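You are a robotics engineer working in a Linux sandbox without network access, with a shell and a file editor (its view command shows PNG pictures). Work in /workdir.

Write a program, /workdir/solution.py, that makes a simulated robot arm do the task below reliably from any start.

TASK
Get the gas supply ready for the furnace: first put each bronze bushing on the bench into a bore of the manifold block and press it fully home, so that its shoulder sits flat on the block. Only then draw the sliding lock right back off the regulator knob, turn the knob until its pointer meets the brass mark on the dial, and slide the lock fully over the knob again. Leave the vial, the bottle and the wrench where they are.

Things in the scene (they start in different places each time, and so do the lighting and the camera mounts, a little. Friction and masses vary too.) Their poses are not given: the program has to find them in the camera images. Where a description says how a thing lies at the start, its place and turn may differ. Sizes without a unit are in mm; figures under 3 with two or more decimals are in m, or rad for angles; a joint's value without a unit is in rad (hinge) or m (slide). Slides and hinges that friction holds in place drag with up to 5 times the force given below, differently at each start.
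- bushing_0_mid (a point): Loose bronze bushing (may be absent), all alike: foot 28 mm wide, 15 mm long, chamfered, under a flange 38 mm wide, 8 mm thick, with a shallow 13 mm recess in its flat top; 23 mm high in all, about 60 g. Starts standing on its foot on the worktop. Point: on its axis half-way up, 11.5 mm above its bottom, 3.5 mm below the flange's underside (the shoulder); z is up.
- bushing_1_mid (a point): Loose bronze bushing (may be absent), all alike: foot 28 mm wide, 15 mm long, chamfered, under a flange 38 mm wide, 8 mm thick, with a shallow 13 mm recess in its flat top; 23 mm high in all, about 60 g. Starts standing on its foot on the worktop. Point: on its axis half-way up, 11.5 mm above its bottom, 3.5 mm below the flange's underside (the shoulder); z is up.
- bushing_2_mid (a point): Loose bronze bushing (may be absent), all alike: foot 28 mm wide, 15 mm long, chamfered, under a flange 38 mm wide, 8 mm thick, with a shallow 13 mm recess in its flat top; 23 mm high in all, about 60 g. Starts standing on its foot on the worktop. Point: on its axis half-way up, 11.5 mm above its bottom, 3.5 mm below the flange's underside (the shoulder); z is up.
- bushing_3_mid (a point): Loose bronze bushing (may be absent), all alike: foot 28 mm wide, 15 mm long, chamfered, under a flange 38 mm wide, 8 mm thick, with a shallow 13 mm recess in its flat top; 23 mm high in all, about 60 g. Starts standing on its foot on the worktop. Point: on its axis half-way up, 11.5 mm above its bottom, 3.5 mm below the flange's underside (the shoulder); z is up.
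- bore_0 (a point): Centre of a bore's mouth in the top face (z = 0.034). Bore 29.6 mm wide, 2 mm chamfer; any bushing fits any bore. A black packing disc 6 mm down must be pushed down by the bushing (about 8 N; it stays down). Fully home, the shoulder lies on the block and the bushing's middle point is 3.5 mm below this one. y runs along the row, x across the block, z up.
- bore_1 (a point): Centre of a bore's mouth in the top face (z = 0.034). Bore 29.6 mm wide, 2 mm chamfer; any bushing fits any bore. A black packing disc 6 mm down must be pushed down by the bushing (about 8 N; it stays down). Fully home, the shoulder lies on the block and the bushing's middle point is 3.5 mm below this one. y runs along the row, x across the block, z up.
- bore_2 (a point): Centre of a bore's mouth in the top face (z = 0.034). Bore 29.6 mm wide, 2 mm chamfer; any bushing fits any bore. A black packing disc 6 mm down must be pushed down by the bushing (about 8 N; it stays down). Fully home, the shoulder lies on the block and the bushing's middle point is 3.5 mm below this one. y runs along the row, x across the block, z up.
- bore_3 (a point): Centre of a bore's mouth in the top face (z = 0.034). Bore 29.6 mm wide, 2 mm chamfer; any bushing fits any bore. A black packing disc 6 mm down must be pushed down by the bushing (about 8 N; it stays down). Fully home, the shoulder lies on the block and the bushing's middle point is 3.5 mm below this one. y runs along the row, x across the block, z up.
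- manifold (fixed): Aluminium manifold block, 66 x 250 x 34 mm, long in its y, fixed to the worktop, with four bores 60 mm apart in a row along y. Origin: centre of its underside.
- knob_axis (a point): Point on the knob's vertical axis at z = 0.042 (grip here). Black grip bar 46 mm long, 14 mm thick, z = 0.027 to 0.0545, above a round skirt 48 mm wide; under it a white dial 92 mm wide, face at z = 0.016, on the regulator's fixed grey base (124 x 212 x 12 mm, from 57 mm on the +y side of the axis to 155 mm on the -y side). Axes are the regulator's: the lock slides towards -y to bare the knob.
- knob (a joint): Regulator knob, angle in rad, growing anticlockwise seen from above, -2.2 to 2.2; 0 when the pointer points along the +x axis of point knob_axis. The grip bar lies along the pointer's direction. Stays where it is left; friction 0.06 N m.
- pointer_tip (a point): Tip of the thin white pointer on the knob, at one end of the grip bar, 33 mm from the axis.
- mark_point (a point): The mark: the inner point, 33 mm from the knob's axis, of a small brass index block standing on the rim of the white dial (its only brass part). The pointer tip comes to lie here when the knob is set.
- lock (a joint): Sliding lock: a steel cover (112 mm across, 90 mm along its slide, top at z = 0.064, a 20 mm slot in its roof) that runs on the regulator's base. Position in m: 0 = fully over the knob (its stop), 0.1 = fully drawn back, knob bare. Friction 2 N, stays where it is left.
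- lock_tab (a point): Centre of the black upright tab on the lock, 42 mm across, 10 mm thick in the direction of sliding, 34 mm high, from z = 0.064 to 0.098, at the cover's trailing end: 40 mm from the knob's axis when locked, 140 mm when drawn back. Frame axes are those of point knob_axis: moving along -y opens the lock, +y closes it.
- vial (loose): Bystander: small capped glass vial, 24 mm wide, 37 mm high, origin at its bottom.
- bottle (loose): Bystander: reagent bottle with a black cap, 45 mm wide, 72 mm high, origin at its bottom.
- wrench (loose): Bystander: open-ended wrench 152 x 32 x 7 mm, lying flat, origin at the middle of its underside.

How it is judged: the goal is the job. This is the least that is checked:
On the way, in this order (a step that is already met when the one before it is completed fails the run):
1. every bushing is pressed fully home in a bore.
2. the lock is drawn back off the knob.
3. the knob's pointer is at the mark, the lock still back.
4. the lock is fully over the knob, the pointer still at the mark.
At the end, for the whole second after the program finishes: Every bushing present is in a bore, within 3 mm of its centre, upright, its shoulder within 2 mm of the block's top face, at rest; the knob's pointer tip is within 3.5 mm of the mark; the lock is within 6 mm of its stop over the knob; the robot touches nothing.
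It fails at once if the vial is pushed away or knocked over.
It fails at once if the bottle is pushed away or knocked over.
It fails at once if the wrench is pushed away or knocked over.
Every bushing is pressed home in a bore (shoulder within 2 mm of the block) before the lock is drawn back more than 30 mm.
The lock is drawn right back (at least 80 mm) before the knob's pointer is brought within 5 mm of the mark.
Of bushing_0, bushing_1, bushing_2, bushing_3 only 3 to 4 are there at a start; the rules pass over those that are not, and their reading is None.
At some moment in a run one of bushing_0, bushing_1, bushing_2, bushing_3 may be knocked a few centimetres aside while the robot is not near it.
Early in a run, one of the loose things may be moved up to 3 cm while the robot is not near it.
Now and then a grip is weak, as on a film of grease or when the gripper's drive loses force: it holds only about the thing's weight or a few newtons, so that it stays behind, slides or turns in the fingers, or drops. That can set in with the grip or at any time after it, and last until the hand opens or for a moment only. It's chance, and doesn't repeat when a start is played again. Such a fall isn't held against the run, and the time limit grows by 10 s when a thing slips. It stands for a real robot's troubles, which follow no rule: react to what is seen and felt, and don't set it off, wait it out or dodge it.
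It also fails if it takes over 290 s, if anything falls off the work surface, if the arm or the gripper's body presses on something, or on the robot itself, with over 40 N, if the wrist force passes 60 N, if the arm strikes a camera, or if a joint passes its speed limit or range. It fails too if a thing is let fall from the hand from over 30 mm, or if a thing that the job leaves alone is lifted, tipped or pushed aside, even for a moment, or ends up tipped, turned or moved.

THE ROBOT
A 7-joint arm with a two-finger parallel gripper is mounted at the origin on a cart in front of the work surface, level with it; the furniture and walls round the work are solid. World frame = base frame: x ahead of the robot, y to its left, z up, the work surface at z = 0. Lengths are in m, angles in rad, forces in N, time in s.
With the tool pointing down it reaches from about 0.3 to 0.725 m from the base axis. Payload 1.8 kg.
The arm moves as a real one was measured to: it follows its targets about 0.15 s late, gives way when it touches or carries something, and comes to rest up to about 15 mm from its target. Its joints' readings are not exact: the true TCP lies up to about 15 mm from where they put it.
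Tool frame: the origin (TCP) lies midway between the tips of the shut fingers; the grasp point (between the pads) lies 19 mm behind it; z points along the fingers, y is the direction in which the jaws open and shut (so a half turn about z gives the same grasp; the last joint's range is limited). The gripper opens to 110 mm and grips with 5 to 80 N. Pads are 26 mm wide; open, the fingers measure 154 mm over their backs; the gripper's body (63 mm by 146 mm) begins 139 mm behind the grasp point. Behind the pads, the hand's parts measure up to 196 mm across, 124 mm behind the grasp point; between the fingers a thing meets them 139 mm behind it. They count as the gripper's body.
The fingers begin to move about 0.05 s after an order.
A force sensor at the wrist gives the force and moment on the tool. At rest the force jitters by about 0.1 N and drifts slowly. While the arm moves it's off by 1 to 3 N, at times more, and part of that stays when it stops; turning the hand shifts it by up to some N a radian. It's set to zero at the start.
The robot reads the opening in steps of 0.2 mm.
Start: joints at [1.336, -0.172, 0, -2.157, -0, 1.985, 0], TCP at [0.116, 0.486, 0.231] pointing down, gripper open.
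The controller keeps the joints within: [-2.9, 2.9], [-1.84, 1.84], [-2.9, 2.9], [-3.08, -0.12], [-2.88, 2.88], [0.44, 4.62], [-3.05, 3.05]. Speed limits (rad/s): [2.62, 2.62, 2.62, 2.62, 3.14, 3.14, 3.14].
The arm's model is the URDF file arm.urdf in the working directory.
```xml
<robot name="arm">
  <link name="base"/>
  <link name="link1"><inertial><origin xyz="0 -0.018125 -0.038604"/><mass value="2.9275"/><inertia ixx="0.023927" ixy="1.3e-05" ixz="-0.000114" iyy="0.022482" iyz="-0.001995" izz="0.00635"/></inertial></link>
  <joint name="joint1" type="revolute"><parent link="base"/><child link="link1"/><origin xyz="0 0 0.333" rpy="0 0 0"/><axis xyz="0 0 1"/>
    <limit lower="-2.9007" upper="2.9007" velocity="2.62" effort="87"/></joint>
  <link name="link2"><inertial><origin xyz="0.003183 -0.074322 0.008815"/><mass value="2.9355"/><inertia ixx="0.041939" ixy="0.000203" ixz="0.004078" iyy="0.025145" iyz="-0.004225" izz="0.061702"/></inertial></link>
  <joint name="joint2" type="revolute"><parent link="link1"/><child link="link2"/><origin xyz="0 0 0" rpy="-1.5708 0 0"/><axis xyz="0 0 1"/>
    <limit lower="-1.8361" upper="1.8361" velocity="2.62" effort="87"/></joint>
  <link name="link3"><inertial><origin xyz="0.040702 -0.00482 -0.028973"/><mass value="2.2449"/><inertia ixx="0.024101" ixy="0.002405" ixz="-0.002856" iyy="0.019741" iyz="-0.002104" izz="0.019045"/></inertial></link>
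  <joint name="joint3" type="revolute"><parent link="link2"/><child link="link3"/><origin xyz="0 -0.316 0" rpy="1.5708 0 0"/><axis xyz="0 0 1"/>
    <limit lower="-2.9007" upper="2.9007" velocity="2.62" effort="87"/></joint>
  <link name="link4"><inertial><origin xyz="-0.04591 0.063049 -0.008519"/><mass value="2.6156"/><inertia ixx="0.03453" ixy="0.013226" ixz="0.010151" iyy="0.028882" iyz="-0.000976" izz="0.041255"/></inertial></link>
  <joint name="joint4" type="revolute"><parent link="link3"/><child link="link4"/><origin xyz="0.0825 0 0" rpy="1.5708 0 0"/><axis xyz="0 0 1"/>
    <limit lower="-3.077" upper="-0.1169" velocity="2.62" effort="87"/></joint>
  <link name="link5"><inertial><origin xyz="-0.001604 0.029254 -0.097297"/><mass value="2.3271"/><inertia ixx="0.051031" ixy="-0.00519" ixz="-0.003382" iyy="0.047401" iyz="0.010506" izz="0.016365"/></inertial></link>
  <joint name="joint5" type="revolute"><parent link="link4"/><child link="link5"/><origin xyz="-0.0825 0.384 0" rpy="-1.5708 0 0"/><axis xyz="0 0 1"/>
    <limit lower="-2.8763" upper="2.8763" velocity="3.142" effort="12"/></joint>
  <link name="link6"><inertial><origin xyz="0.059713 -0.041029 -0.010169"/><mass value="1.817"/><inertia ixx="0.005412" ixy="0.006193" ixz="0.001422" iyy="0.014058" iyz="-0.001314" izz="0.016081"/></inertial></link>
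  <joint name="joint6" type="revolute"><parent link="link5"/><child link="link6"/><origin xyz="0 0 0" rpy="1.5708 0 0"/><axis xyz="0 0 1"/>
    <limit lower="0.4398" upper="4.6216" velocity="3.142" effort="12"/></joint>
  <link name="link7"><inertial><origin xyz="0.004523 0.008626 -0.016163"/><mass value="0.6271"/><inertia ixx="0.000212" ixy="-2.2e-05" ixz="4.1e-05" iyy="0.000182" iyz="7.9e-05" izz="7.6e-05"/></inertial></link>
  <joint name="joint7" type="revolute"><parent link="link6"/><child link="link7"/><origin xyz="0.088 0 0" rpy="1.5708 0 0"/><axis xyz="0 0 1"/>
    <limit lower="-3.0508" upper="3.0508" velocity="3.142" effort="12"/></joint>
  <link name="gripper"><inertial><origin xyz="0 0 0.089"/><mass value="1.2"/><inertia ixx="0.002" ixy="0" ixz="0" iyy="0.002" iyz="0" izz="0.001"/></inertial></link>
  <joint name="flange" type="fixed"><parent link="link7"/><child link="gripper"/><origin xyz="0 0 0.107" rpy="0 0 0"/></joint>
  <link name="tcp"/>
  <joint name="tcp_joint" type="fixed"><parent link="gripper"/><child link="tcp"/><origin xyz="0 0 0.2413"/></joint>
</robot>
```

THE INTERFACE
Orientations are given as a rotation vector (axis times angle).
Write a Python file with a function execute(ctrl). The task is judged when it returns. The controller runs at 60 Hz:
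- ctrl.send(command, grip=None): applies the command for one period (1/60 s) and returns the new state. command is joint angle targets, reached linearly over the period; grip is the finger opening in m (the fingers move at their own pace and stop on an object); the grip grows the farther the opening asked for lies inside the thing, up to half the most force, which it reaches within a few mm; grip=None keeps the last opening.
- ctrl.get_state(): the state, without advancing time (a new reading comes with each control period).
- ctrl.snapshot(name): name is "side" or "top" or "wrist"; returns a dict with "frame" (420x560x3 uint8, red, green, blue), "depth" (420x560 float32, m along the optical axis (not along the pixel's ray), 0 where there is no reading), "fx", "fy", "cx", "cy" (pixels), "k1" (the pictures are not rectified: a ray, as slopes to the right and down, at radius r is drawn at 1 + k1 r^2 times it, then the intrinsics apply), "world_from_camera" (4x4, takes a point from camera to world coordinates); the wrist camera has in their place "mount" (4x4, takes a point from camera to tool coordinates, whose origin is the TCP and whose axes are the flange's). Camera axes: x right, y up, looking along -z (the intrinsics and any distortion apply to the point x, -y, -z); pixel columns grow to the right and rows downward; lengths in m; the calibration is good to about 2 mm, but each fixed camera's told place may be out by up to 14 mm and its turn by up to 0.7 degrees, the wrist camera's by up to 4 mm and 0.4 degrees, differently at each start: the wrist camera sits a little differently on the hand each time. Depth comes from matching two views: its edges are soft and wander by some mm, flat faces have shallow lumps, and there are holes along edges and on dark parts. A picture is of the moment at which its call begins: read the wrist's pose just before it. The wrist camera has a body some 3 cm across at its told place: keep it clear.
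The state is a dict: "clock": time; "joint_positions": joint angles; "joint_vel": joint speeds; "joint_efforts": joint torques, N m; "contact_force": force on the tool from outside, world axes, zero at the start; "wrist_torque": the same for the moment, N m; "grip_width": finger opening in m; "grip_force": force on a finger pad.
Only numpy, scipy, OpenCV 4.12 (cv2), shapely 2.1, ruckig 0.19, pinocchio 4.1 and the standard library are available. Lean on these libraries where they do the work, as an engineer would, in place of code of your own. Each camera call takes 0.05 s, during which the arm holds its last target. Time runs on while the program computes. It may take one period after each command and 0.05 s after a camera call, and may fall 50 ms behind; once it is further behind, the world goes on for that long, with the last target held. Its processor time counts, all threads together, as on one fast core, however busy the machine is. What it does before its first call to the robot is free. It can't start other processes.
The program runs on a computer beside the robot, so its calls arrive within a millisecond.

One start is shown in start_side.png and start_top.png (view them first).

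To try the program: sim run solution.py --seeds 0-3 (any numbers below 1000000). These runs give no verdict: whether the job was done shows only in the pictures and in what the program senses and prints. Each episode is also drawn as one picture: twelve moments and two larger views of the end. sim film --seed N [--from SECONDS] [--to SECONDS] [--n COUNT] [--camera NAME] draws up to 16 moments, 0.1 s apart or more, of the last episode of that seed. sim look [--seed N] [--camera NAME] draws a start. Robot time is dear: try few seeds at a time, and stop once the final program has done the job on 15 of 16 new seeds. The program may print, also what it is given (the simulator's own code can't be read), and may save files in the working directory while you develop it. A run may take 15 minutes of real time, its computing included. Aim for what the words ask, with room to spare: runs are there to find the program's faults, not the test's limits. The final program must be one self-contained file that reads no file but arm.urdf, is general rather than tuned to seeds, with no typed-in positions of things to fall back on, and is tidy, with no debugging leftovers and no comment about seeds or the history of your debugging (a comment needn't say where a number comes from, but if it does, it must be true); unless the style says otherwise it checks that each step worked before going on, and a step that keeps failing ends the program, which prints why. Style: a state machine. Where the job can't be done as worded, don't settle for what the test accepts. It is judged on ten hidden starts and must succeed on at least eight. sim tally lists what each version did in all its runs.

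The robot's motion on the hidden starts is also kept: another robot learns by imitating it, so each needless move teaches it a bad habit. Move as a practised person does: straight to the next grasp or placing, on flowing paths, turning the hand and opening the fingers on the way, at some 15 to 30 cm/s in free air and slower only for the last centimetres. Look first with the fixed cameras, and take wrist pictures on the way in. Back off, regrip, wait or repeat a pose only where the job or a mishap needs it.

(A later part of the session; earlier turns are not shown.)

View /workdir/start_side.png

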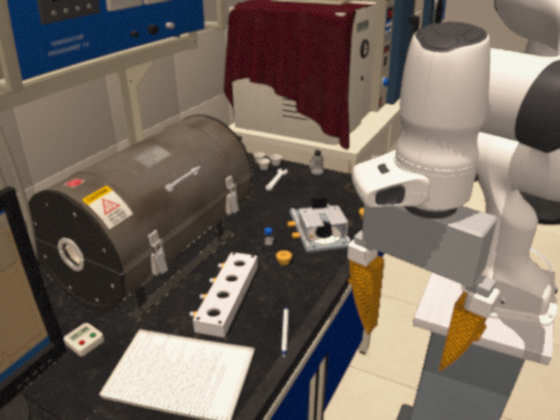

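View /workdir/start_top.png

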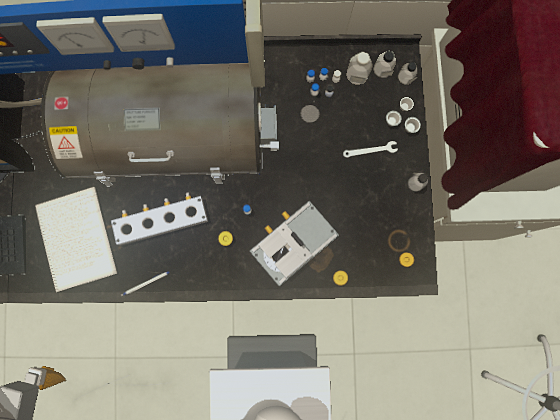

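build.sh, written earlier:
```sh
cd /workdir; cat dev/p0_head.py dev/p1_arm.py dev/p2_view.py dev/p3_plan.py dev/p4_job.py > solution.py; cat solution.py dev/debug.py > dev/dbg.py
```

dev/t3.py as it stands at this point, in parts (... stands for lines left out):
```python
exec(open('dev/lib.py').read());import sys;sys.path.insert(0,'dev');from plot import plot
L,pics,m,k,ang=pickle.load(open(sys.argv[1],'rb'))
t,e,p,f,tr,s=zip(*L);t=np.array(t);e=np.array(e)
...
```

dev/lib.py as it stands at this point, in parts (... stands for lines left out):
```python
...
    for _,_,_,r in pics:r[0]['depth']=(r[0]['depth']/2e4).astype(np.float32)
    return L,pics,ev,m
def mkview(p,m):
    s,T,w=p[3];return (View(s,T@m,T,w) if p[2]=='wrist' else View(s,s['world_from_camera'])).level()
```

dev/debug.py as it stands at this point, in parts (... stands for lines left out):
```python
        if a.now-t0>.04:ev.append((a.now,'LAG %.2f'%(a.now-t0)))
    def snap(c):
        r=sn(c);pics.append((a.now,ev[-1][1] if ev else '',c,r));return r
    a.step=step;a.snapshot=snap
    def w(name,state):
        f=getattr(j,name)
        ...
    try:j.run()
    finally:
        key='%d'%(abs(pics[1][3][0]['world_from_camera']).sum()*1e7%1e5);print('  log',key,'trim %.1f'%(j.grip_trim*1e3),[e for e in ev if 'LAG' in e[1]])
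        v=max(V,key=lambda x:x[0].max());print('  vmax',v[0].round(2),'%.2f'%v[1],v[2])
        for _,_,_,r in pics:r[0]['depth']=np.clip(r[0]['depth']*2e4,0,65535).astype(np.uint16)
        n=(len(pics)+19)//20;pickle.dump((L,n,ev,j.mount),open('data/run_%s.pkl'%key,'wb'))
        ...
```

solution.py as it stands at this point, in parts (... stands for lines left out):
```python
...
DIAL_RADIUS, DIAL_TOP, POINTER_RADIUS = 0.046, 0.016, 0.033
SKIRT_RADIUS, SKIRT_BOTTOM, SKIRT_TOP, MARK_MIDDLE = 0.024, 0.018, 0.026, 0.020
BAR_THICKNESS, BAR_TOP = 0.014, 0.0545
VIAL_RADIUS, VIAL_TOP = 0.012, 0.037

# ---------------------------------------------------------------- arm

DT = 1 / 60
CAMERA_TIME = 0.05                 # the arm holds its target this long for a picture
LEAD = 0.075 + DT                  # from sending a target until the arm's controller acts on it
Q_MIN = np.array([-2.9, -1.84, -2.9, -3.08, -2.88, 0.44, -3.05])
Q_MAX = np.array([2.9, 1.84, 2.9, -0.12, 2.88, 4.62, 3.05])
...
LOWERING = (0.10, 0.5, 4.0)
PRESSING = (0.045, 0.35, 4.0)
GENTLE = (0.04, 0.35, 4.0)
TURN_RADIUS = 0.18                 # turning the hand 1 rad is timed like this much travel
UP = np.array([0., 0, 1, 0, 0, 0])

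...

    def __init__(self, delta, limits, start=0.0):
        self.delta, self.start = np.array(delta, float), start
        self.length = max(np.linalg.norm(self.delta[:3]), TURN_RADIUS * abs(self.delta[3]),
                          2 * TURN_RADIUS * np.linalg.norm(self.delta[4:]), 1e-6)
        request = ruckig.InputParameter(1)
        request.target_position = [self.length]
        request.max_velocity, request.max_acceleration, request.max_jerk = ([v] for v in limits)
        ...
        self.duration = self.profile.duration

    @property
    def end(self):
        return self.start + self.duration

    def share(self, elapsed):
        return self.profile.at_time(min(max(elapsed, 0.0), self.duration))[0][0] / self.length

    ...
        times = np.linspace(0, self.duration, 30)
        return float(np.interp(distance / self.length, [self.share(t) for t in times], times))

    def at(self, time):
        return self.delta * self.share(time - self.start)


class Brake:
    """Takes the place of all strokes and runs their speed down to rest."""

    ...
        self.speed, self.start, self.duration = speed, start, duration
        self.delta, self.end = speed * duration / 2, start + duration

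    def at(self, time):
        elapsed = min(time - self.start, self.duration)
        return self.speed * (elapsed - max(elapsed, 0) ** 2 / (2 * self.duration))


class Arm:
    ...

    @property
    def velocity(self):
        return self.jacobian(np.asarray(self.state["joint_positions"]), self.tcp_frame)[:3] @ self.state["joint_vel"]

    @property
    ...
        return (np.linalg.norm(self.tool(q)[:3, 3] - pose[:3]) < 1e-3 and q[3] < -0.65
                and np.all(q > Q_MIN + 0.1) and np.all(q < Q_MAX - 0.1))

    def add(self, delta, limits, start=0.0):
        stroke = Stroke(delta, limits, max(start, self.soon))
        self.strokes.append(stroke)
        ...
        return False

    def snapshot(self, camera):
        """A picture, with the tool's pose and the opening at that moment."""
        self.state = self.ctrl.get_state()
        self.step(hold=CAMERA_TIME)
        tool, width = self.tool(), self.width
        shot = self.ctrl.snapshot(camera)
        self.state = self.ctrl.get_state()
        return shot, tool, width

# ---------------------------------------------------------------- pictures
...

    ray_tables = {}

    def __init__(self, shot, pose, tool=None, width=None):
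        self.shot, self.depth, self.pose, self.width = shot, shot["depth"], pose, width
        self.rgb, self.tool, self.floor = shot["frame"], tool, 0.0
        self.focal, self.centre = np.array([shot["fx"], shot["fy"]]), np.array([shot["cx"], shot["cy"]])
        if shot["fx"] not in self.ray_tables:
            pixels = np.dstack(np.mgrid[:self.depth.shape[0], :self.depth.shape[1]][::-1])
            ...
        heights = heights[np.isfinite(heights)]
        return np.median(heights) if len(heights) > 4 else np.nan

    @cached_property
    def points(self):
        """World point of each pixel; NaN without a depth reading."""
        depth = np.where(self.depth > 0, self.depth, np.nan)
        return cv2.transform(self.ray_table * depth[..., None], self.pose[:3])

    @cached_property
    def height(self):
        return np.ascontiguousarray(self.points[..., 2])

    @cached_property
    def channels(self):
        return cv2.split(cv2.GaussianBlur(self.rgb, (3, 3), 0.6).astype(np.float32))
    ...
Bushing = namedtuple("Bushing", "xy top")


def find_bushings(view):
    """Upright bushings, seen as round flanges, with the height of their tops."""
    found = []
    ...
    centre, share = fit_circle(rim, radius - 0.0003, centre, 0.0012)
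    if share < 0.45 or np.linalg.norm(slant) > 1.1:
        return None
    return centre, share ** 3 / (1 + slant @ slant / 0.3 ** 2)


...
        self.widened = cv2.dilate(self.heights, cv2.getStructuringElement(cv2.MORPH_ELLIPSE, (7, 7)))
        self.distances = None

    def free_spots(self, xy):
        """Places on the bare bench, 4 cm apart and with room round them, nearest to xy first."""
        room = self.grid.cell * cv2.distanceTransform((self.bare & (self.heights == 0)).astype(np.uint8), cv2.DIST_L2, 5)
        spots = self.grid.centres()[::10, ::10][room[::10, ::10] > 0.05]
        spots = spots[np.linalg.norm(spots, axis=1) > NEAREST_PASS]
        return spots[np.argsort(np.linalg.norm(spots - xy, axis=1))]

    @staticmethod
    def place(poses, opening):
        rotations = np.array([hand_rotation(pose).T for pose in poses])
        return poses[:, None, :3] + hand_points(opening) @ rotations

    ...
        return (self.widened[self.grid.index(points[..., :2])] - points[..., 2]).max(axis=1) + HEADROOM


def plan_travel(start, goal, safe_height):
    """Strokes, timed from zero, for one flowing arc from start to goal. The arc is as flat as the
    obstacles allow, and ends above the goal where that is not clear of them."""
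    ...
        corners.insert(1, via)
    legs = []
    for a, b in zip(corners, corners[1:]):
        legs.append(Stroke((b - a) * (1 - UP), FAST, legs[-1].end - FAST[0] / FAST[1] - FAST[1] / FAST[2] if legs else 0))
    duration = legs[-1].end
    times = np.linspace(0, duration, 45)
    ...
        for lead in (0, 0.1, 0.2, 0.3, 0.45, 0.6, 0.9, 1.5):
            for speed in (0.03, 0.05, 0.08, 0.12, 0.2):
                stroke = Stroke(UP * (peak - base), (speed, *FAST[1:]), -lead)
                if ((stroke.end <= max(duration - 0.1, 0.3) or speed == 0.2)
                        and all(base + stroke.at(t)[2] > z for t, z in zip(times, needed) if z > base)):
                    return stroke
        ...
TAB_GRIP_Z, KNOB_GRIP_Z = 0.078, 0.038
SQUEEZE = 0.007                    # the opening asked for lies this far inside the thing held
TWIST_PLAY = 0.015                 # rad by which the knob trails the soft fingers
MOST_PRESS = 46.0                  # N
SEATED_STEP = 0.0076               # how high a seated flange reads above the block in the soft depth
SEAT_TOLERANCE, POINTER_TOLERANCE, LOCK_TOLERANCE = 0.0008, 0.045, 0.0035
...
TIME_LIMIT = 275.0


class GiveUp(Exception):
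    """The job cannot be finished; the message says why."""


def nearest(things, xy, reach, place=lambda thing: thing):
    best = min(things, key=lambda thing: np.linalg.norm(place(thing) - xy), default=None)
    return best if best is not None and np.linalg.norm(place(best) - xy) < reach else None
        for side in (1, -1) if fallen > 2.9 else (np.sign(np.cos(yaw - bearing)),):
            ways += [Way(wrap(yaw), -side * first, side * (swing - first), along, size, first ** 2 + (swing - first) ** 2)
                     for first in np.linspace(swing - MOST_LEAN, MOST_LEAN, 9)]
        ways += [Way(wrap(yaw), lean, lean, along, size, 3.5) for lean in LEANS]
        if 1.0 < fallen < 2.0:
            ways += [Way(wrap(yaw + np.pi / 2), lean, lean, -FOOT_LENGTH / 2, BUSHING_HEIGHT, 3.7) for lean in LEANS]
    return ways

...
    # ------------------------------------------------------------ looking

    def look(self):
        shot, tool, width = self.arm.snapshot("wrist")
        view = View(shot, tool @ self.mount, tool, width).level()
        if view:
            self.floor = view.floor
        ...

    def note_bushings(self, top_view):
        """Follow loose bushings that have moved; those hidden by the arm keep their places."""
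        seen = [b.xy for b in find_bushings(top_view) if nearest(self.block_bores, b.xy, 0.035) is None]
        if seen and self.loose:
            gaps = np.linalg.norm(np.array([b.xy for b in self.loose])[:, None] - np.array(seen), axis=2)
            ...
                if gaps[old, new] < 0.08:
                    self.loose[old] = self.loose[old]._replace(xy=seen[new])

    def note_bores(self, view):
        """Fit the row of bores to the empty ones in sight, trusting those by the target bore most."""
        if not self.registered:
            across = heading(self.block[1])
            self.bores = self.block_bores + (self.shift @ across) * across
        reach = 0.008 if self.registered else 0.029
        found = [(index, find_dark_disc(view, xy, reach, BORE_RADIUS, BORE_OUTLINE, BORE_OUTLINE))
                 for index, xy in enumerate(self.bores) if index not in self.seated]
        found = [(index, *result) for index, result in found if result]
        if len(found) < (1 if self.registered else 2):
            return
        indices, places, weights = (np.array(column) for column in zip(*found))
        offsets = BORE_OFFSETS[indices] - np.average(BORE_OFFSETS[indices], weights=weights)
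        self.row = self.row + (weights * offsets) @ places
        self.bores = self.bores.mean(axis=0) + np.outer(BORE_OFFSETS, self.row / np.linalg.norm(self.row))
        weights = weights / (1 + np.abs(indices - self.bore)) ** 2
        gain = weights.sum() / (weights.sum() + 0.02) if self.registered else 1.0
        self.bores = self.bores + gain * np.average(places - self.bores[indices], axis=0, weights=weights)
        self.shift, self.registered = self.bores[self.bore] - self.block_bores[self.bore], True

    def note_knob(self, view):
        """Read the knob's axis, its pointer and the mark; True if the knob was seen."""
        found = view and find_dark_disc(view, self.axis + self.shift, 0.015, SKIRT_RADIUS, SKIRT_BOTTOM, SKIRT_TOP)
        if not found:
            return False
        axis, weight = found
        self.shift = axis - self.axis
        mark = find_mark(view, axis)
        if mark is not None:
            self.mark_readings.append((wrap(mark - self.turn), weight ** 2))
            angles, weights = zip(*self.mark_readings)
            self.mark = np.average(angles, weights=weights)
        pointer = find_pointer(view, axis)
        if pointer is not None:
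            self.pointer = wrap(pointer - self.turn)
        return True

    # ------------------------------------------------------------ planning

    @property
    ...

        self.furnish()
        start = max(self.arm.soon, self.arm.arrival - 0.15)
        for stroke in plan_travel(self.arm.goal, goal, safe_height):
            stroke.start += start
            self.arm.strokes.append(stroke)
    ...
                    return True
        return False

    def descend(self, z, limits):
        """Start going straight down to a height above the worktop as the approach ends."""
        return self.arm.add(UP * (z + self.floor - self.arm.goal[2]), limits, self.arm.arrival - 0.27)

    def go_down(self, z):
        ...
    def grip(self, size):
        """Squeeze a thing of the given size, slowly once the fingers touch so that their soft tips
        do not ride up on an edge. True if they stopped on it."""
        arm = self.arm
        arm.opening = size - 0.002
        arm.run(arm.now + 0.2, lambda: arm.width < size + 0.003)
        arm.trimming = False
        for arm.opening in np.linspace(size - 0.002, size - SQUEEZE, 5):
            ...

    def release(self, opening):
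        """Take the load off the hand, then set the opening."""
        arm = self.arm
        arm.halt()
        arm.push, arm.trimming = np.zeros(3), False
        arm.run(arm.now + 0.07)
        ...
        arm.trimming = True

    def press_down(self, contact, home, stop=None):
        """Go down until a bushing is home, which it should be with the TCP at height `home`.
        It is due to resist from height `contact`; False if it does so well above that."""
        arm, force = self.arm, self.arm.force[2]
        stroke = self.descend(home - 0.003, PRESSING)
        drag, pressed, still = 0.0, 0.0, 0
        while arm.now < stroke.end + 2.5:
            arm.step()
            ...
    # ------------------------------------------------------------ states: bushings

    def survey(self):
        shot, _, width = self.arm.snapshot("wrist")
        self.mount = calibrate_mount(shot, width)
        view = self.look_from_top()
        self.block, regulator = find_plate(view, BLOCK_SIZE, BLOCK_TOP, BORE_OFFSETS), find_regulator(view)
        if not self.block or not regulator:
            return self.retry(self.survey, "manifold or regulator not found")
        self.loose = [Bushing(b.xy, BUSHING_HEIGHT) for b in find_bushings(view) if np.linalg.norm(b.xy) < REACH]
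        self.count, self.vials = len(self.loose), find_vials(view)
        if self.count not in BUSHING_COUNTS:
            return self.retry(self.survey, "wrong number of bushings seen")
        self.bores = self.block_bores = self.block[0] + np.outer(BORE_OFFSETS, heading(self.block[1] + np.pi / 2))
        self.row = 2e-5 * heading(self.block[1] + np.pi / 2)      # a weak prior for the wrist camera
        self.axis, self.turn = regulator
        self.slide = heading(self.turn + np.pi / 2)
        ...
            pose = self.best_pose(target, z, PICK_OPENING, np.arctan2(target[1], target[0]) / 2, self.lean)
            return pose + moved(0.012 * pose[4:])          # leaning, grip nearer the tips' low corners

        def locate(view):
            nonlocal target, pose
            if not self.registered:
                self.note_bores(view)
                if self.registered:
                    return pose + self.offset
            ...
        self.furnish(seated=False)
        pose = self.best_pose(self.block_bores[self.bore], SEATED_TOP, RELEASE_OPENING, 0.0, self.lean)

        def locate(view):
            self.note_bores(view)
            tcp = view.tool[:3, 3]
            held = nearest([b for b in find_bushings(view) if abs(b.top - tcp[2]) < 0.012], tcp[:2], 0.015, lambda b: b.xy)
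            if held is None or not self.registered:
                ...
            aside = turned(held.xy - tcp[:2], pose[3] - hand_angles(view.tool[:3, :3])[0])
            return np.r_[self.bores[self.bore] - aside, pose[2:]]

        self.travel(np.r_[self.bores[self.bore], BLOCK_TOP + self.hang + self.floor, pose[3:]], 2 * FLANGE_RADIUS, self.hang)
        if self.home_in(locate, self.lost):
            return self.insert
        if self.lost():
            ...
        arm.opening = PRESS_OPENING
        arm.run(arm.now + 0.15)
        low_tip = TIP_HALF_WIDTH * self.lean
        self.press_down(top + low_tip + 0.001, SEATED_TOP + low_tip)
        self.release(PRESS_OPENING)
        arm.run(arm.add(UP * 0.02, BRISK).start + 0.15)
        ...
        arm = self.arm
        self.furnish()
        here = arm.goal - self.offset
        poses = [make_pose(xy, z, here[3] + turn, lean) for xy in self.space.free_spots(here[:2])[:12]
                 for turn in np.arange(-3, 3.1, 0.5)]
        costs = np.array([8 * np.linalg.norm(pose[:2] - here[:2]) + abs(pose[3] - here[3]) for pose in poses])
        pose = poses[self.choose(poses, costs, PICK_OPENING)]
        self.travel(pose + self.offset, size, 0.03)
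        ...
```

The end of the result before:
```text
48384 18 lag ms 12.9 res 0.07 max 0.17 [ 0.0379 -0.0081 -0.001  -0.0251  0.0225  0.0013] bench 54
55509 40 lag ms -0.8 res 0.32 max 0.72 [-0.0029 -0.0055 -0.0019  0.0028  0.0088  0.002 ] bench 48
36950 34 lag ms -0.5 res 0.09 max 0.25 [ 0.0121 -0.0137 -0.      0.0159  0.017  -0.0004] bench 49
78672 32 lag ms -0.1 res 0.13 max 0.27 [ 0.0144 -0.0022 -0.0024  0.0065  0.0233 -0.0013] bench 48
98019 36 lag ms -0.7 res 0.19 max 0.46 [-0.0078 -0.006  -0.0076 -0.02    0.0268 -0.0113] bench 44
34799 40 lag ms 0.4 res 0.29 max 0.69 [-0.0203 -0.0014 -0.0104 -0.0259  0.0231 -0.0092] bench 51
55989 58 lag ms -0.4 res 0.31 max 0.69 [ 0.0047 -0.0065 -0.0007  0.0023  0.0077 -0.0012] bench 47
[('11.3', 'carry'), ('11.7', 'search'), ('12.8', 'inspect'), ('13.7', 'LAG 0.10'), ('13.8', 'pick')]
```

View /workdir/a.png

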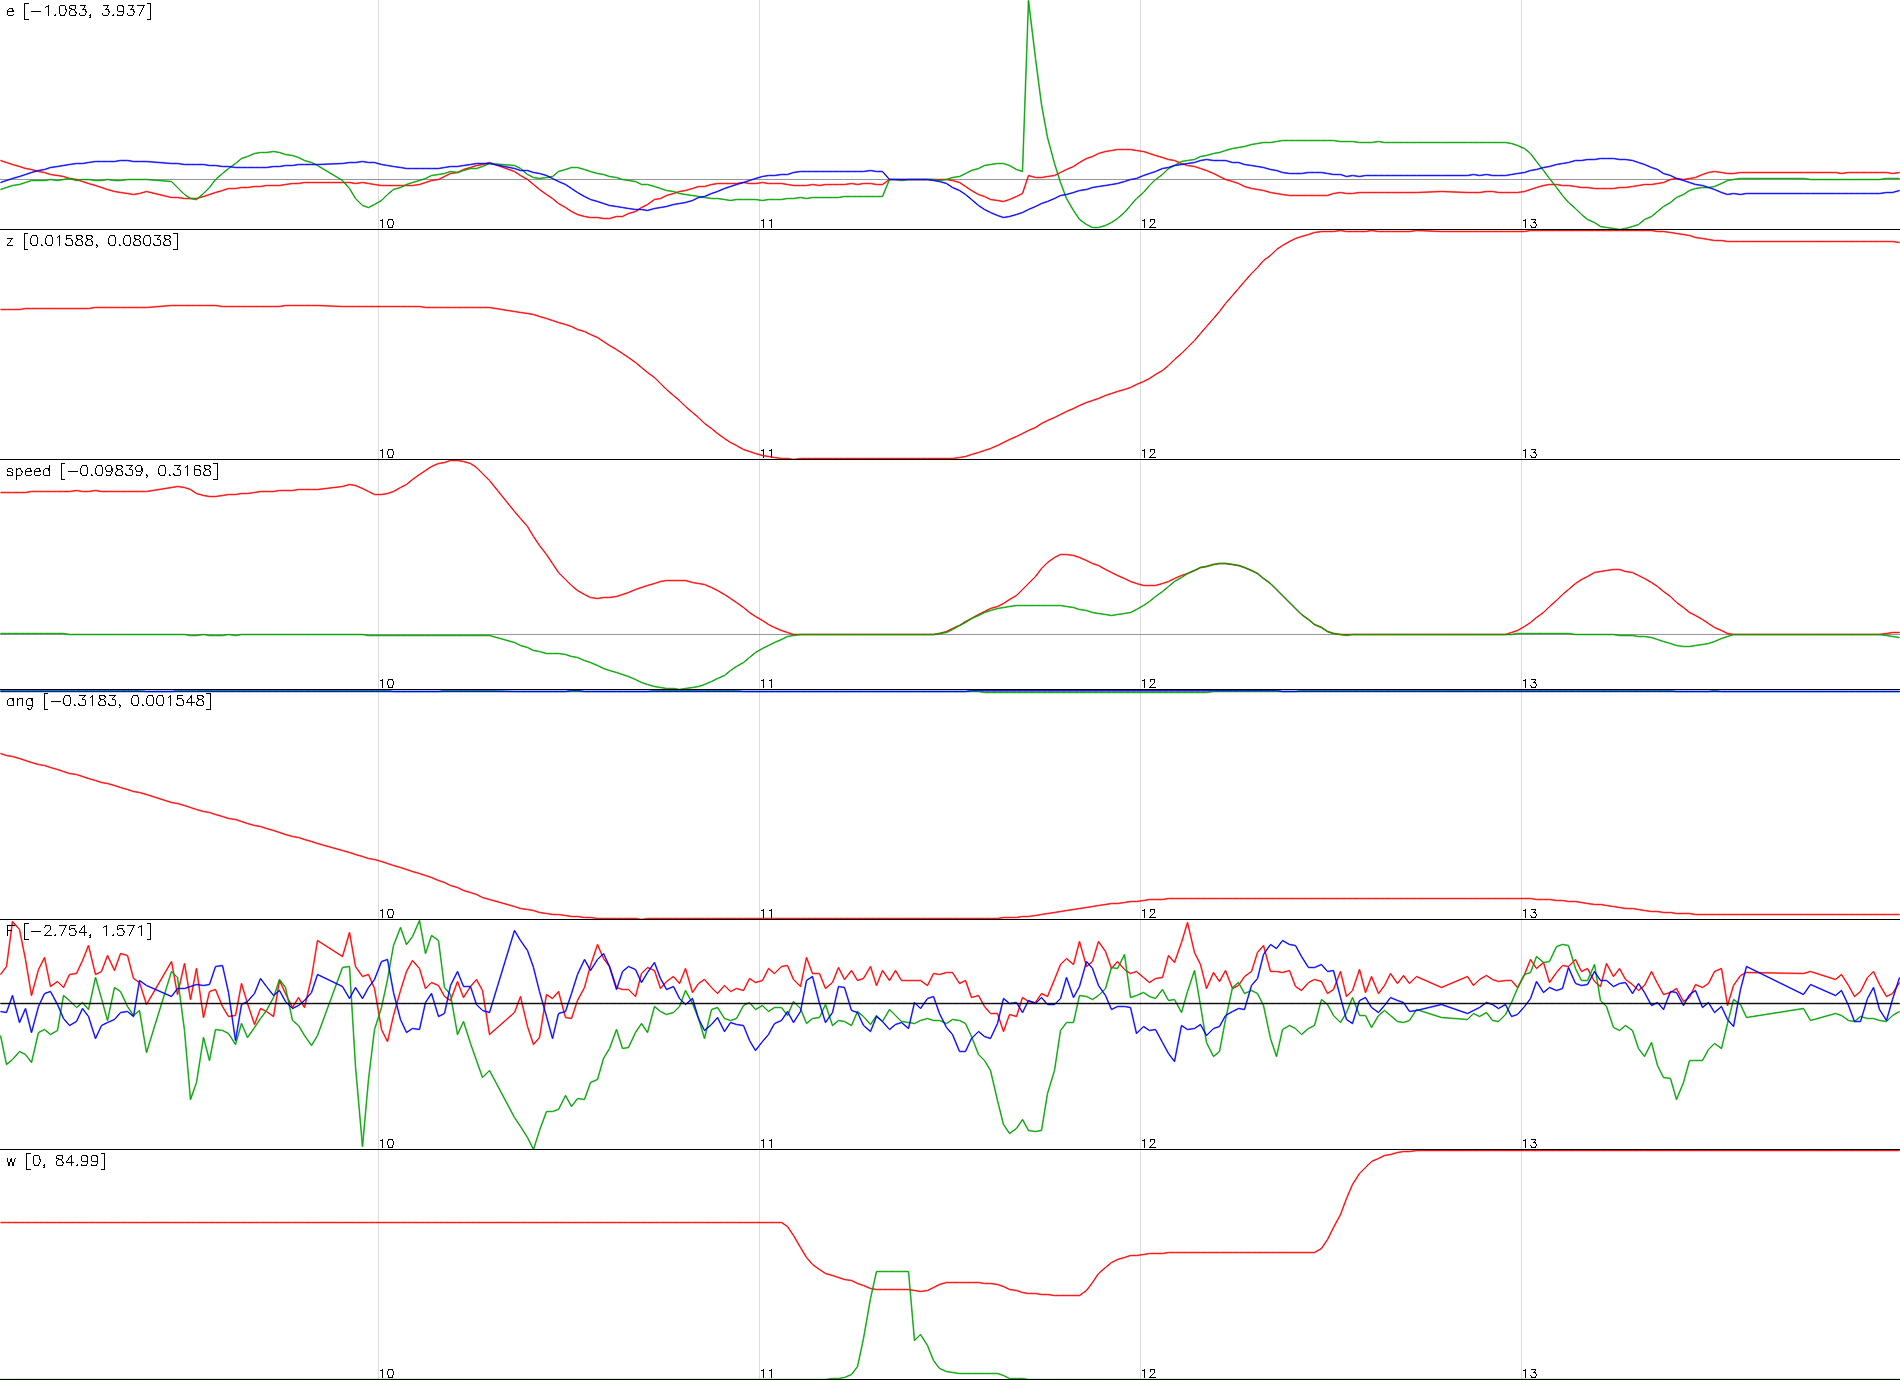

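```bash
cd /workdir; cat > dev/t12.py <<'E'
exec(open('dev/lib.py').read())
L,pics,ev,m=load('48384');top=mkview(pics[1],m);c,a=find_plate(top,BLOCK_SIZE,BLOCK_TOP,BORE_OFFSETS);B=c+np.outer(BORE_OFFSETS,heading(a+np.pi/2));ims=[]
for p in pics[2:]:
    if p[2]!='wrist' or not 12<p[0]<35:continue
    v=mkview(p,m);r={i:find_dark_disc(v,x,.029,BORE_RADIUS,.031,.031) for i,x in enumerate(B)}
    print('%.1f'%p[0],p[1],v.tool[:2,3],{i:(((x[0]-B[i])*1e3).round(1).tolist(),round(float(x[1]),2)) for i,x in r.items() if x},[(i,((b.xy-B[i])*1e3).round(1).tolist()) for b in find_bushings(v) for i in range(4) if np.linalg.norm(b.xy-B[i])<.03 and b.top<.045])
    if 15.5<p[0]<17.2:ims.append(cv2.resize(v.rgb[100:300,100:400,::-1],None,fx=2,fy=2,interpolation=2))
sheet(ims,3)
E
python3 dev/t12.py
```

View /workdir/a.png

```text
12.8 inspect [0.4855 0.0276] {0: ([4.1, -2.8], 0.12), 1: ([5.3, -2.9], 0.2), 2: ([6.8, -3.1], 0.13)} []
13.0 LAG 0.11 [0.4855 0.0276] {0: ([4.2, -2.7], 0.12), 1: ([5.3, -2.9], 0.2), 2: ([6.8, -3.0], 0.13)} []
13.8 pick [0.489  0.0328] {0: ([2.9, -2.9], 0.43), 1: ([3.0, -2.8], 0.29), 2: ([4.6, -2.8], 0.05)} []
15.2 carry [0.4896 0.0339] {0: ([4.3, -2.3], 0.48)} []
15.7 carry [0.4935 0.0891] {0: ([4.3, 0.4], 0.1), 1: ([7.0, 1.5], 0.34), 2: ([9.6, 1.9], 0.08), 3: ([12.2, 1.7], 0.04)} []
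16.1 carry [0.5039 0.2084] {2: ([6.2, 1.5], 0.13), 3: ([8.7, 2.4], 0.36)} []
17.1 carry [0.5042 0.2522] {3: ([6.9, 0.0], 0.5)} []
18.8 check_seat [0.5023 0.2503] {3: ([7.1, 0.2], 0.48)} [(2, [4.8, 0.2])]
20.2 pick [0.5101 0.049 ] {1: ([5.2, -3.1], 0.03)} [(2, [6.7, -6.5])]
20.6 pick [ 0.5141 -0.0676] {0: ([4.7, -5.4], 0.02)} []
21.1 pick [ 0.5109 -0.19  ] {} []
23.2 carry [ 0.5025 -0.0824] {0: ([3.2, -0.6], 0.04)} []
23.6 carry [0.4963 0.0327] {0: ([4.1, -1.0], 0.02)} [(2, [7.0, 1.1])]
24.1 carry [0.4899 0.1485] {} [(2, [5.2, -0.6])]
25.6 check_seat [0.4871 0.1922] {3: ([7.0, -0.8], 0.29)} [(2, [5.3, -0.2])]
27.9 check_seat [0.4859 0.193 ] {3: ([6.7, -0.8], 0.33)} [(1, [3.8, -0.3]), (2, [5.3, -0.2])]
29.5 pick [ 0.5112 -0.1021] {0: ([4.7, -7.6], 0.03)} []
30.0 pick [ 0.5212 -0.2185] {} []
30.4 pick [ 0.5223 -0.343 ] {} []
32.9 carry [ 0.4974 -0.1397] {} []
33.3 carry [ 0.4871 -0.0241] {0: ([2.8, 0.9], 0.11)} [(1, [5.1, -0.4])]
33.8 carry [0.475  0.0917] {0: ([2.9, 1.0], 0.04), 3: ([7.0, 2.4], 0.04)} [(1, [4.1, -0.3]), (2, [5.3, 1.1])]
```

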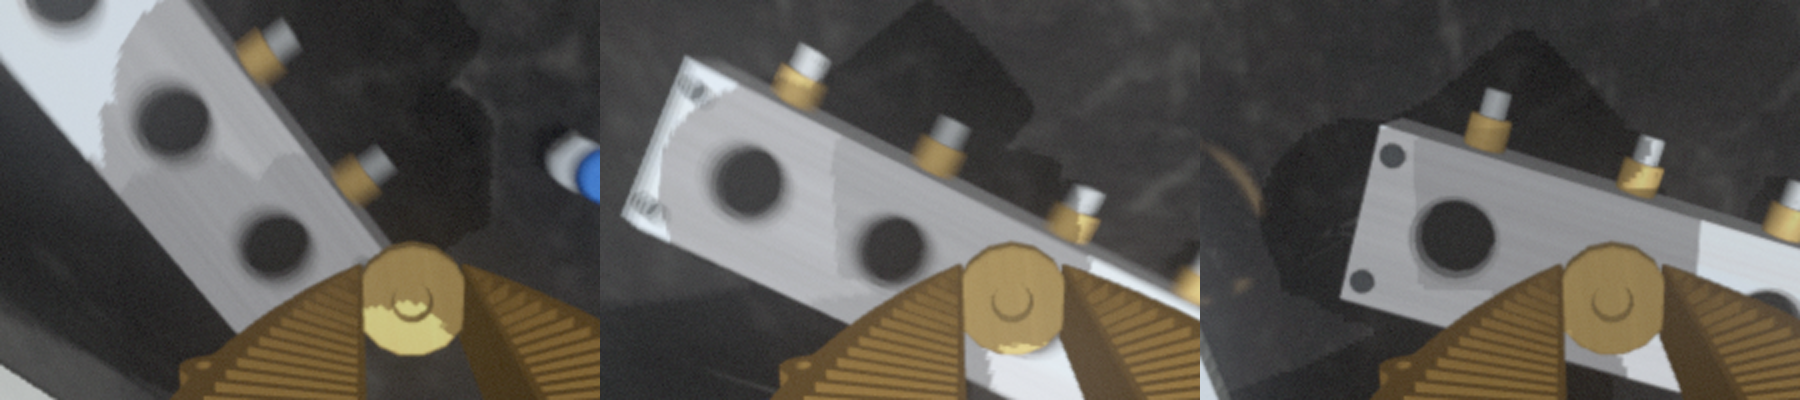

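```bash
cd /workdir; python3 - <<'E'
exec(open('dev/ed.py').read())
edit('p1_arm','TURN_RADIUS = 0.18 ','JOINT_PACE = 1.3                   # rad/s at most, in planned moves\nTURN_RADIUS = 0.20 ',
'''    def add(self''','''    def top_speed(self, start, end):
        """The speed of a stroke from one pose to another that keeps all joints at an easy pace."""
        joints = [self.solve(start, self.q_plan, 4)]
        for pose in np.linspace(start, end, 13)[1:]:
            joints.append(self.solve(pose, joints[-1]))
        sweep = 12 * np.abs(np.diff(joints, axis=0)).max()
        return np.clip(JOINT_PACE * Stroke.length_of((end - start) * (1 - UP)) / (sweep + 1e-9), 0.08, FAST[0])

    def add(self''','''        self.length = max(np.linalg.norm(self.delta[:3]), TURN_RADIUS * abs(self.delta[3]),
                          2 * TURN_RADIUS * np.linalg.norm(self.delta[4:]), 1e-6)
''','''        self.length = self.length_of(self.delta)
''','''    @property
    def end(self)''','''    @staticmethod
    def length_of(delta):
        return max(np.linalg.norm(delta[:3]), TURN_RADIUS * abs(delta[3]), 2 * TURN_RADIUS * np.linalg.norm(delta[4:]), 1e-6)

    @property
    def end(self)''','''        """A picture, with the tool's pose and the opening at that moment."""''','''        """A picture, with the tool's pose, the opening and the hand's speed at that moment."""''',
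'''        tool, width = self.tool(), self.width
''','''        tool, width, speed = self.tool(), self.width, Stroke.length_of(self.velocity[[0, 1, 2, 5, 3, 4]])
''','return shot, tool, width','return shot, tool, width, speed','self.tcp_frame)[:3] @ self.state["joint_vel"]','self.tcp_frame) @ self.state["joint_vel"]')
between('p1_arm','    def share(self','class Brake','''    def at(self, time):
        return self.delta * self.profile.at_time(min(max(time - self.start, 0.0), self.duration))[0][0] / self.length


''')
edit('p2_view','tool=None, width=None):','tool=None, width=None, speed=0.0):','        self.rgb, self.tool, self.floor = shot["frame"], tool, 0.0\n','        self.rgb, self.tool, self.floor, self.bench = shot["frame"], tool, 0.0, None\n        self.steadiness = 1 / (1 + (speed / 0.12) ** 2)        # in dim light a moving camera smears and lags\n',
'return centre, share ** 3 /','return centre, view.steadiness * share ** 3 /')
edit('p3_plan','def plan_travel(start, goal, safe_height)','def plan_travel(start, goal, safe_height, top_speed)',
'''        legs.append(Stroke((b - a) * (1 - UP), FAST, legs[-1].end - FAST[0] / FAST[1] - FAST[1] / FAST[2] if legs else 0))''','''        handover = legs[-1].end - FAST[0] / FAST[1] - FAST[1] / FAST[2] if legs else 0
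        legs.append(Stroke((b - a) * (1 - UP), (top_speed(a, b), *FAST[1:]), handover))''')
between('p3_plan','    def free_spots','    @staticmethod','''    def free_spots(self, xy):
        """Places on the bare bench, 4 cm apart; roomy ones near xy come first."""
        room = self.grid.cell * cv2.distanceTransform((self.bare & (self.heights == 0)).astype(np.uint8), cv2.DIST_L2, 5)
        spots, room = self.grid.centres()[::10, ::10], room[::10, ::10]
        usable = (room > 0.04) & (np.abs(np.linalg.norm(spots, axis=2) - 0.52) < 0.11)
        if not usable.any():
            raise GiveUp("no free place on the bench")
        return spots[usable][np.argsort(np.linalg.norm(spots[usable] - xy, axis=1) - 3 * np.minimum(room[usable], 0.08))]

''')
between('p4_job','class GiveUp','def nearest','')
edit('p0_head','VIAL_RADIUS, VIAL_TOP = 0.012, 0.037\n','VIAL_RADIUS, VIAL_TOP = 0.012, 0.037\n\n\nclass GiveUp(Exception):\n    """The job cannot be finished; the message says why."""\n\n')
between('p4_job','    def note_bores','    def note_knob','''    def note_bores(self, view):
        """Fit the row of bores to the empty ones and the seated bushings in sight,
        trusting those next to the target bore most."""
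        if not self.registered:
            across = heading(self.block[1])
            self.bores = self.block_bores + (self.shift @ across) * across
        found = []
        for index, xy in enumerate(self.bores):
            if index in self.seated:
                bushing = nearest(view.bushings, xy, 0.008, lambda b: b.xy)
                seen = bushing and abs(bushing.top - SEATED_TOP) < 0.002 and (bushing.xy, 0.25 * view.steadiness)
            else:
                seen = find_dark_disc(view, xy, 0.008 if self.registered else 0.029, BORE_RADIUS, BORE_OUTLINE, BORE_OUTLINE)
            if seen:
                found.append((index, *seen))
        if len(found) < (1 if self.registered else 2):
            return
        indices, places, weights = (np.array(column) for column in zip(*found))
        offsets = BORE_OFFSETS[indices] - np.average(BORE_OFFSETS[indices], weights=weights)
        self.row = self.row + (weights * offsets) @ places
        self.bores = self.bores.mean(axis=0) + np.outer(BORE_OFFSETS, self.row / np.linalg.norm(self.row))
        weights = weights / (1 + np.abs(indices - self.bore)) ** 2
        gain = weights.sum() / (weights.sum() + 0.005) if self.registered else 1.0
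        self.bores = self.bores + gain * np.average(places - self.bores[indices], axis=0, weights=weights)
        self.shift, self.registered = self.bores[self.bore] - self.block_bores[self.bore], True

    def line_up(self, view):
        """The planned pose, moved so that the held bushing is over its bore; None if either is unseen."""
        self.note_bores(view)
        tcp = view.tool[:3, 3]
        held = nearest([b for b in view.bushings if abs(b.top - tcp[2]) < 0.012], tcp[:2], 0.015, lambda b: b.xy)
        if held is None or not self.registered:
            return None
        self.hang = tcp[2] - held.top + BUSHING_HEIGHT
        aside = turned(held.xy - tcp[:2], self.arm.goal[3] - hand_angles(view.tool[:3, :3])[0])
        return np.r_[self.bores[self.bore] - aside, self.arm.goal[2:]]

''')
between('p4_job','''
        def locate(view):
            self.note_bores(view)
            tcp''','        self.travel(np.r_[self.bores[self.bore], BLOCK_TOP + self.hang','')
edit('p4_job','self.home_in(locate, self.lost)','self.home_in(self.line_up, self.lost)','shot, tool, width = self.arm.snapshot("wrist")\n        view = View(shot, tool @ self.mount, tool, width)','shot, tool, width, speed = self.arm.snapshot("wrist")\n        view = View(shot, tool @ self.mount, tool, width, speed)','shot, _, width =','shot, _, width, _ =',
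'find_bushings(view)','view.bushings','find_bushings(top_view)','top_view.bushings','plan_travel(self.arm.goal, goal, safe_height)','plan_travel(self.arm.goal, goal, safe_height, self.arm.top_speed)',
'def descend(self, z, limits):','def descend(self, z, limits, overlap=0.27):','self.arm.arrival - 0.27)','self.arm.arrival - overlap)',
'''        arm = self.arm
        home = BLOCK_TOP - FOOT_LENGTH + self.hang
''','''        """Start down, take a last picture now that the hand is slow, and press the bushing home."""
        arm, arrival = self.arm, self.arm.arrival
        self.descend(BLOCK_TOP - FOOT_LENGTH + self.hang - OVERTRAVEL, PRESSING, 0.17)
        arm.run(arrival - 0.16)
        view = self.look()
        pose = self.line_up(view) if view else None
        if pose is not None:
            arm.aim(pose)
        home = BLOCK_TOP - FOOT_LENGTH + self.hang
''','''        """Go down until a bushing is home, which it should be with the TCP at height `home`.
        It is due to resist from height `contact`; False if it does so well above that."""
        arm, force = self.arm, self.arm.force[2]
        stroke = self.descend(home - 0.003, PRESSING)
''','''        """On the way down, add force until the bushing is home, with the TCP at height `home`.
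        It is due to resist from height `contact`; False if it does so well above that."""
        arm, force, arrival = self.arm, self.arm.force[2], self.arm.arrival
''','stroke.end','arrival','''        self.press_down(top + low_tip''','''        self.descend(SEATED_TOP + low_tip - OVERTRAVEL, PRESSING)
        self.press_down(top + low_tip''','MOST_PRESS = 46.0                  # N','OVERTRAVEL, MOST_PRESS = 0.003, 46.0           # m and N, when pressing a bushing home',
'self.space.free_spots(here[:2])[:12]','self.space.free_spots(here[:2])[:8]','8 * np.linalg.norm(pose[:2] - here[:2]) + abs','3 * np.linalg.norm(pose[:2] - here[:2]) + abs','size, 3.5)','size, 4.5)','BUSHING_HEIGHT, 3.7)','BUSHING_HEIGHT, 4.7)','self.row = 2e-5 *','self.row = 1e-5 *')
edit('p2_view','''    @cached_property
    def near_hand''','''    @cached_property
    def bushings(self):
        return find_bushings(self)

    @cached_property
    def near_hand''')
edit('lib',"s,T,w=p[3];","s,T,w=p[3][:3];")
edit('debug',"    a.step=step;","""    am=a.aim
    def aim(*x,**k):
        s=am(*x,**k)
        if ev[-1][1]=='insert':C.append(s.length*1e3)
        elif s.length>.008 and a.now>4:print('  %.1f big correction'%a.now,ev[-1][1],s.delta[:4])
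        return s
    a.aim=aim;C=[]
    a.step=step;""","print('  vmax'","print('  last',np.round(C,1),'vmax'")
E
sh dev/build.sh; sim run dev/dbg.py --seeds 15,8,13,30,22
```

```text
seed 15: ran (38.39 s, 0.28 s of it while the program computed)
  peaks (forces smoothed over 0.04 s; joint_speed as a share of its limit): {'wrist_N': 21.81, 'joint_speed': 0.45}
  printed:
      7.0 seat bore 2 proud -0.4 hang 16.5 lean 0.0 w 33.5 maxF 19 lat 3
      8.9 big correction pick [-0.0053 -0.0062 -0.0005  0.    ]
      14.4 seat bore 1 proud 0.0 hang 16.3 lean 0.0 w 31.6 maxF 23 lat 4
      16.6 big correction pick [-0.0067 -0.0097  0.0006  0.    ]
      grip True 0.032490000000000005 19.40295735374093
      22.3 seat bore 0 proud -0.2 hang 16.1 lean 0.0 w 31.6 maxF 19 lat 3
      27.1 open_lock 100.0
      knob from -1.03 to 0.90 0.0 [0. 0.]
      32.7 knob pointer 0.859 mark 0.898
      37.1 close_lock -0.5
    Done after 37.1 s.
      log 48384 trim 0.0 [(0.425, 'LAG 0.24')]
      last [0.9 0.5 0.6] vmax [0.1  0.03 0.01 0.05 0.07 0.02 0.45] 28.24 turn_knob
seed 8: ran (40.05 s, 0.32 s of it while the program computed)
  peaks (forces smoothed over 0.04 s; joint_speed as a share of its limit): {'wrist_N': 17.85, 'joint_speed': 0.43}
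  printed:
      grip True 0.032661 33.366098776459694
      7.6 seat bore 2 proud -0.4 hang 18.2 lean 0.18 w 32.1 maxF 19 lat 4
      9.9 big correction pick [-0.0068 -0.0108 -0.0021 -0.0142]
      grip True 0.032661 33.457123562693596
      15.9 seat bore 1 proud -0.5 hang 18.3 lean 0.26 w 32.1 maxF 18 lat 5
      18.2 big correction pick [-0.0054 -0.0144  0.0003 -0.1103]
      23.9 seat bore 0 proud -0.4 hang 18.2 lean 0.26 w 32.3 maxF 19 lat 5
      25.8 big correction open_lock [-0.0023 -0.0107  0.      0.    ]
      29.1 open_lock 100.0
      knob from -1.28 to 0.21 0.0 [0. 0.]
      34.4 knob pointer 0.210 mark 0.205
      38.7 close_lock -1.7
    Done after 38.7 s.
      log 14856 trim 0.0 [(0.1333, 'LAG 0.07'), (0.4083, 'LAG 0.23')]
      last [1.  1.5 1.3] vmax [0.08 0.02 0.   0.05 0.06 0.08 0.43] 30.06 turn_knob
seed 13: ran (46.81 s, 0.26 s of it while the program computed)
  peaks (forces smoothed over 0.04 s; joint_speed as a share of its limit): {'wrist_N': 17.94, 'joint_speed': 0.45}
  printed:
      8.3 seat bore 3 proud 0.1 hang 16.9 lean 0.09 w 33.2 maxF 19 lat 3
      15.7 seat bore 2 proud 0.1 hang 17.2 lean 0.09 w 33.0 maxF 18 lat 4
      17.8 big correction pick [-0.0044 -0.009  -0.0019  0.    ]
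      23.2 seat bore 1 proud 0.0 hang 16.4 lean 0.0 w 33.2 maxF 19 lat 4
      25.4 big correction pick [-0.0054 -0.0078 -0.0001  0.    ]
      30.9 seat bore 0 proud 0.2 hang 16.3 lean 0.0 w 33.3 maxF 19 lat 4
      35.3 open_lock 100.0
      knob from -1.34 to 0.87 0.0 [0. 0.]
      41.1 knob pointer 0.872 mark 0.872
      45.5 close_lock -1.9
    Done after 45.5 s.
      log 92952 trim 0.0 [(0.4083, 'LAG 0.23')]
      last [1.3 1.  0.9 0.6] vmax [0.08 0.08 0.   0.14 0.02 0.13 0.45] 36.12 turn_knob
seed 30: ran (46.33 s, 0.26 s of it while the program computed)
  peaks (forces smoothed over 0.04 s; joint_speed as a share of its limit): {'wrist_N': 17.48, 'joint_speed': 0.46}
  printed:
      4.6 big correction carry [0.0093 0.0116 0.0004 0.    ]
      7.2 seat bore 3 proud -0.3 hang 17.4 lean 0.18 w 33.3 maxF 21 lat 3
      8.8 big correction pick [-0.0076 -0.0125 -0.0011 -0.0125]
      14.1 seat bore 2 proud -0.0 hang 17.4 lean 0.26 w 33.5 maxF 22 lat 3
      17.0 big correction pick [-0.0118 -0.012  -0.002  -0.0179]
      22.5 seat bore 1 proud -0.3 hang 17.9 lean 0.26 w 33.2 maxF 21 lat 4
      24.7 big correction pick [-0.0125 -0.0157 -0.001  -0.0173]
      30.5 seat bore 0 proud -0.0 hang 17.6 lean 0.26 w 33.3 maxF 22 lat 4
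      32.0 big correction open_lock [-0.0073 -0.0079  0.0005  0.    ]
      35.9 open_lock 100.0
      knob from -0.77 to 0.66 0.0 [0.1273 0.1273]
      40.6 knob pointer 0.659 mark 0.659
      45.0 close_lock -1.9
    Done after 45.0 s.
      log 87616 trim 0.0 [(0.4083, 'LAG 0.23')]
      last [2.3 2.1 2.  2.1] vmax [0.1  0.1  0.   0.09 0.03 0.06 0.46] 36.88 turn_knob
seed 22: ran (42.93 s, 0.19 s of it while the program computed)
  peaks (forces smoothed over 0.04 s; joint_speed as a share of its limit): {'wrist_N': 17.83, 'joint_speed': 0.45}
  printed:
      6.5 seat bore 3 proud -0.1 hang 20.8 lean 0.26 w 31.1 maxF 18 lat 3
      grip True 0.032490000000000005 14.216351159848273
      12.5 seat bore 2 proud -0.3 hang 18.1 lean 0.26 w 31.5 maxF 19 lat 4
      grip True 0.032490000000000005 13.946421006694436
      20.3 seat bore 1 proud -0.1 hang 17.9 lean 0.26 w 31.5 maxF 18 lat 4
      grip True 0.032490000000000005 13.702920628711581
      27.6 seat bore 0 proud -0.4 hang 19.6 lean 0.26 w 31.3 maxF 19 lat 5
      32.6 open_lock 100.0
      knob from -1.07 to -0.03 0.0 [0. 0.]
      37.4 knob pointer -0.054 mark -0.038
      41.6 close_lock -1.1
    Done after 41.6 s.
      log 72119 trim 0.0 [(0.3417, 'LAG 0.21')]
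      last [0.3 0.8 0.8 0.4] vmax [0.09 0.03 0.   0.03 0.1  0.03 0.45] 33.42 turn_knob
seed 8 drawn, picture: /workdir/pics/film_66_8.png
seed 13 drawn, picture: /workdir/pics/film_66_13.png
seed 15 drawn, picture: /workdir/pics/film_66_15.png
seed 22 drawn, picture: /workdir/pics/film_66_22.png
seed 30 drawn, picture: /workdir/pics/film_66_30.png
5 run
```

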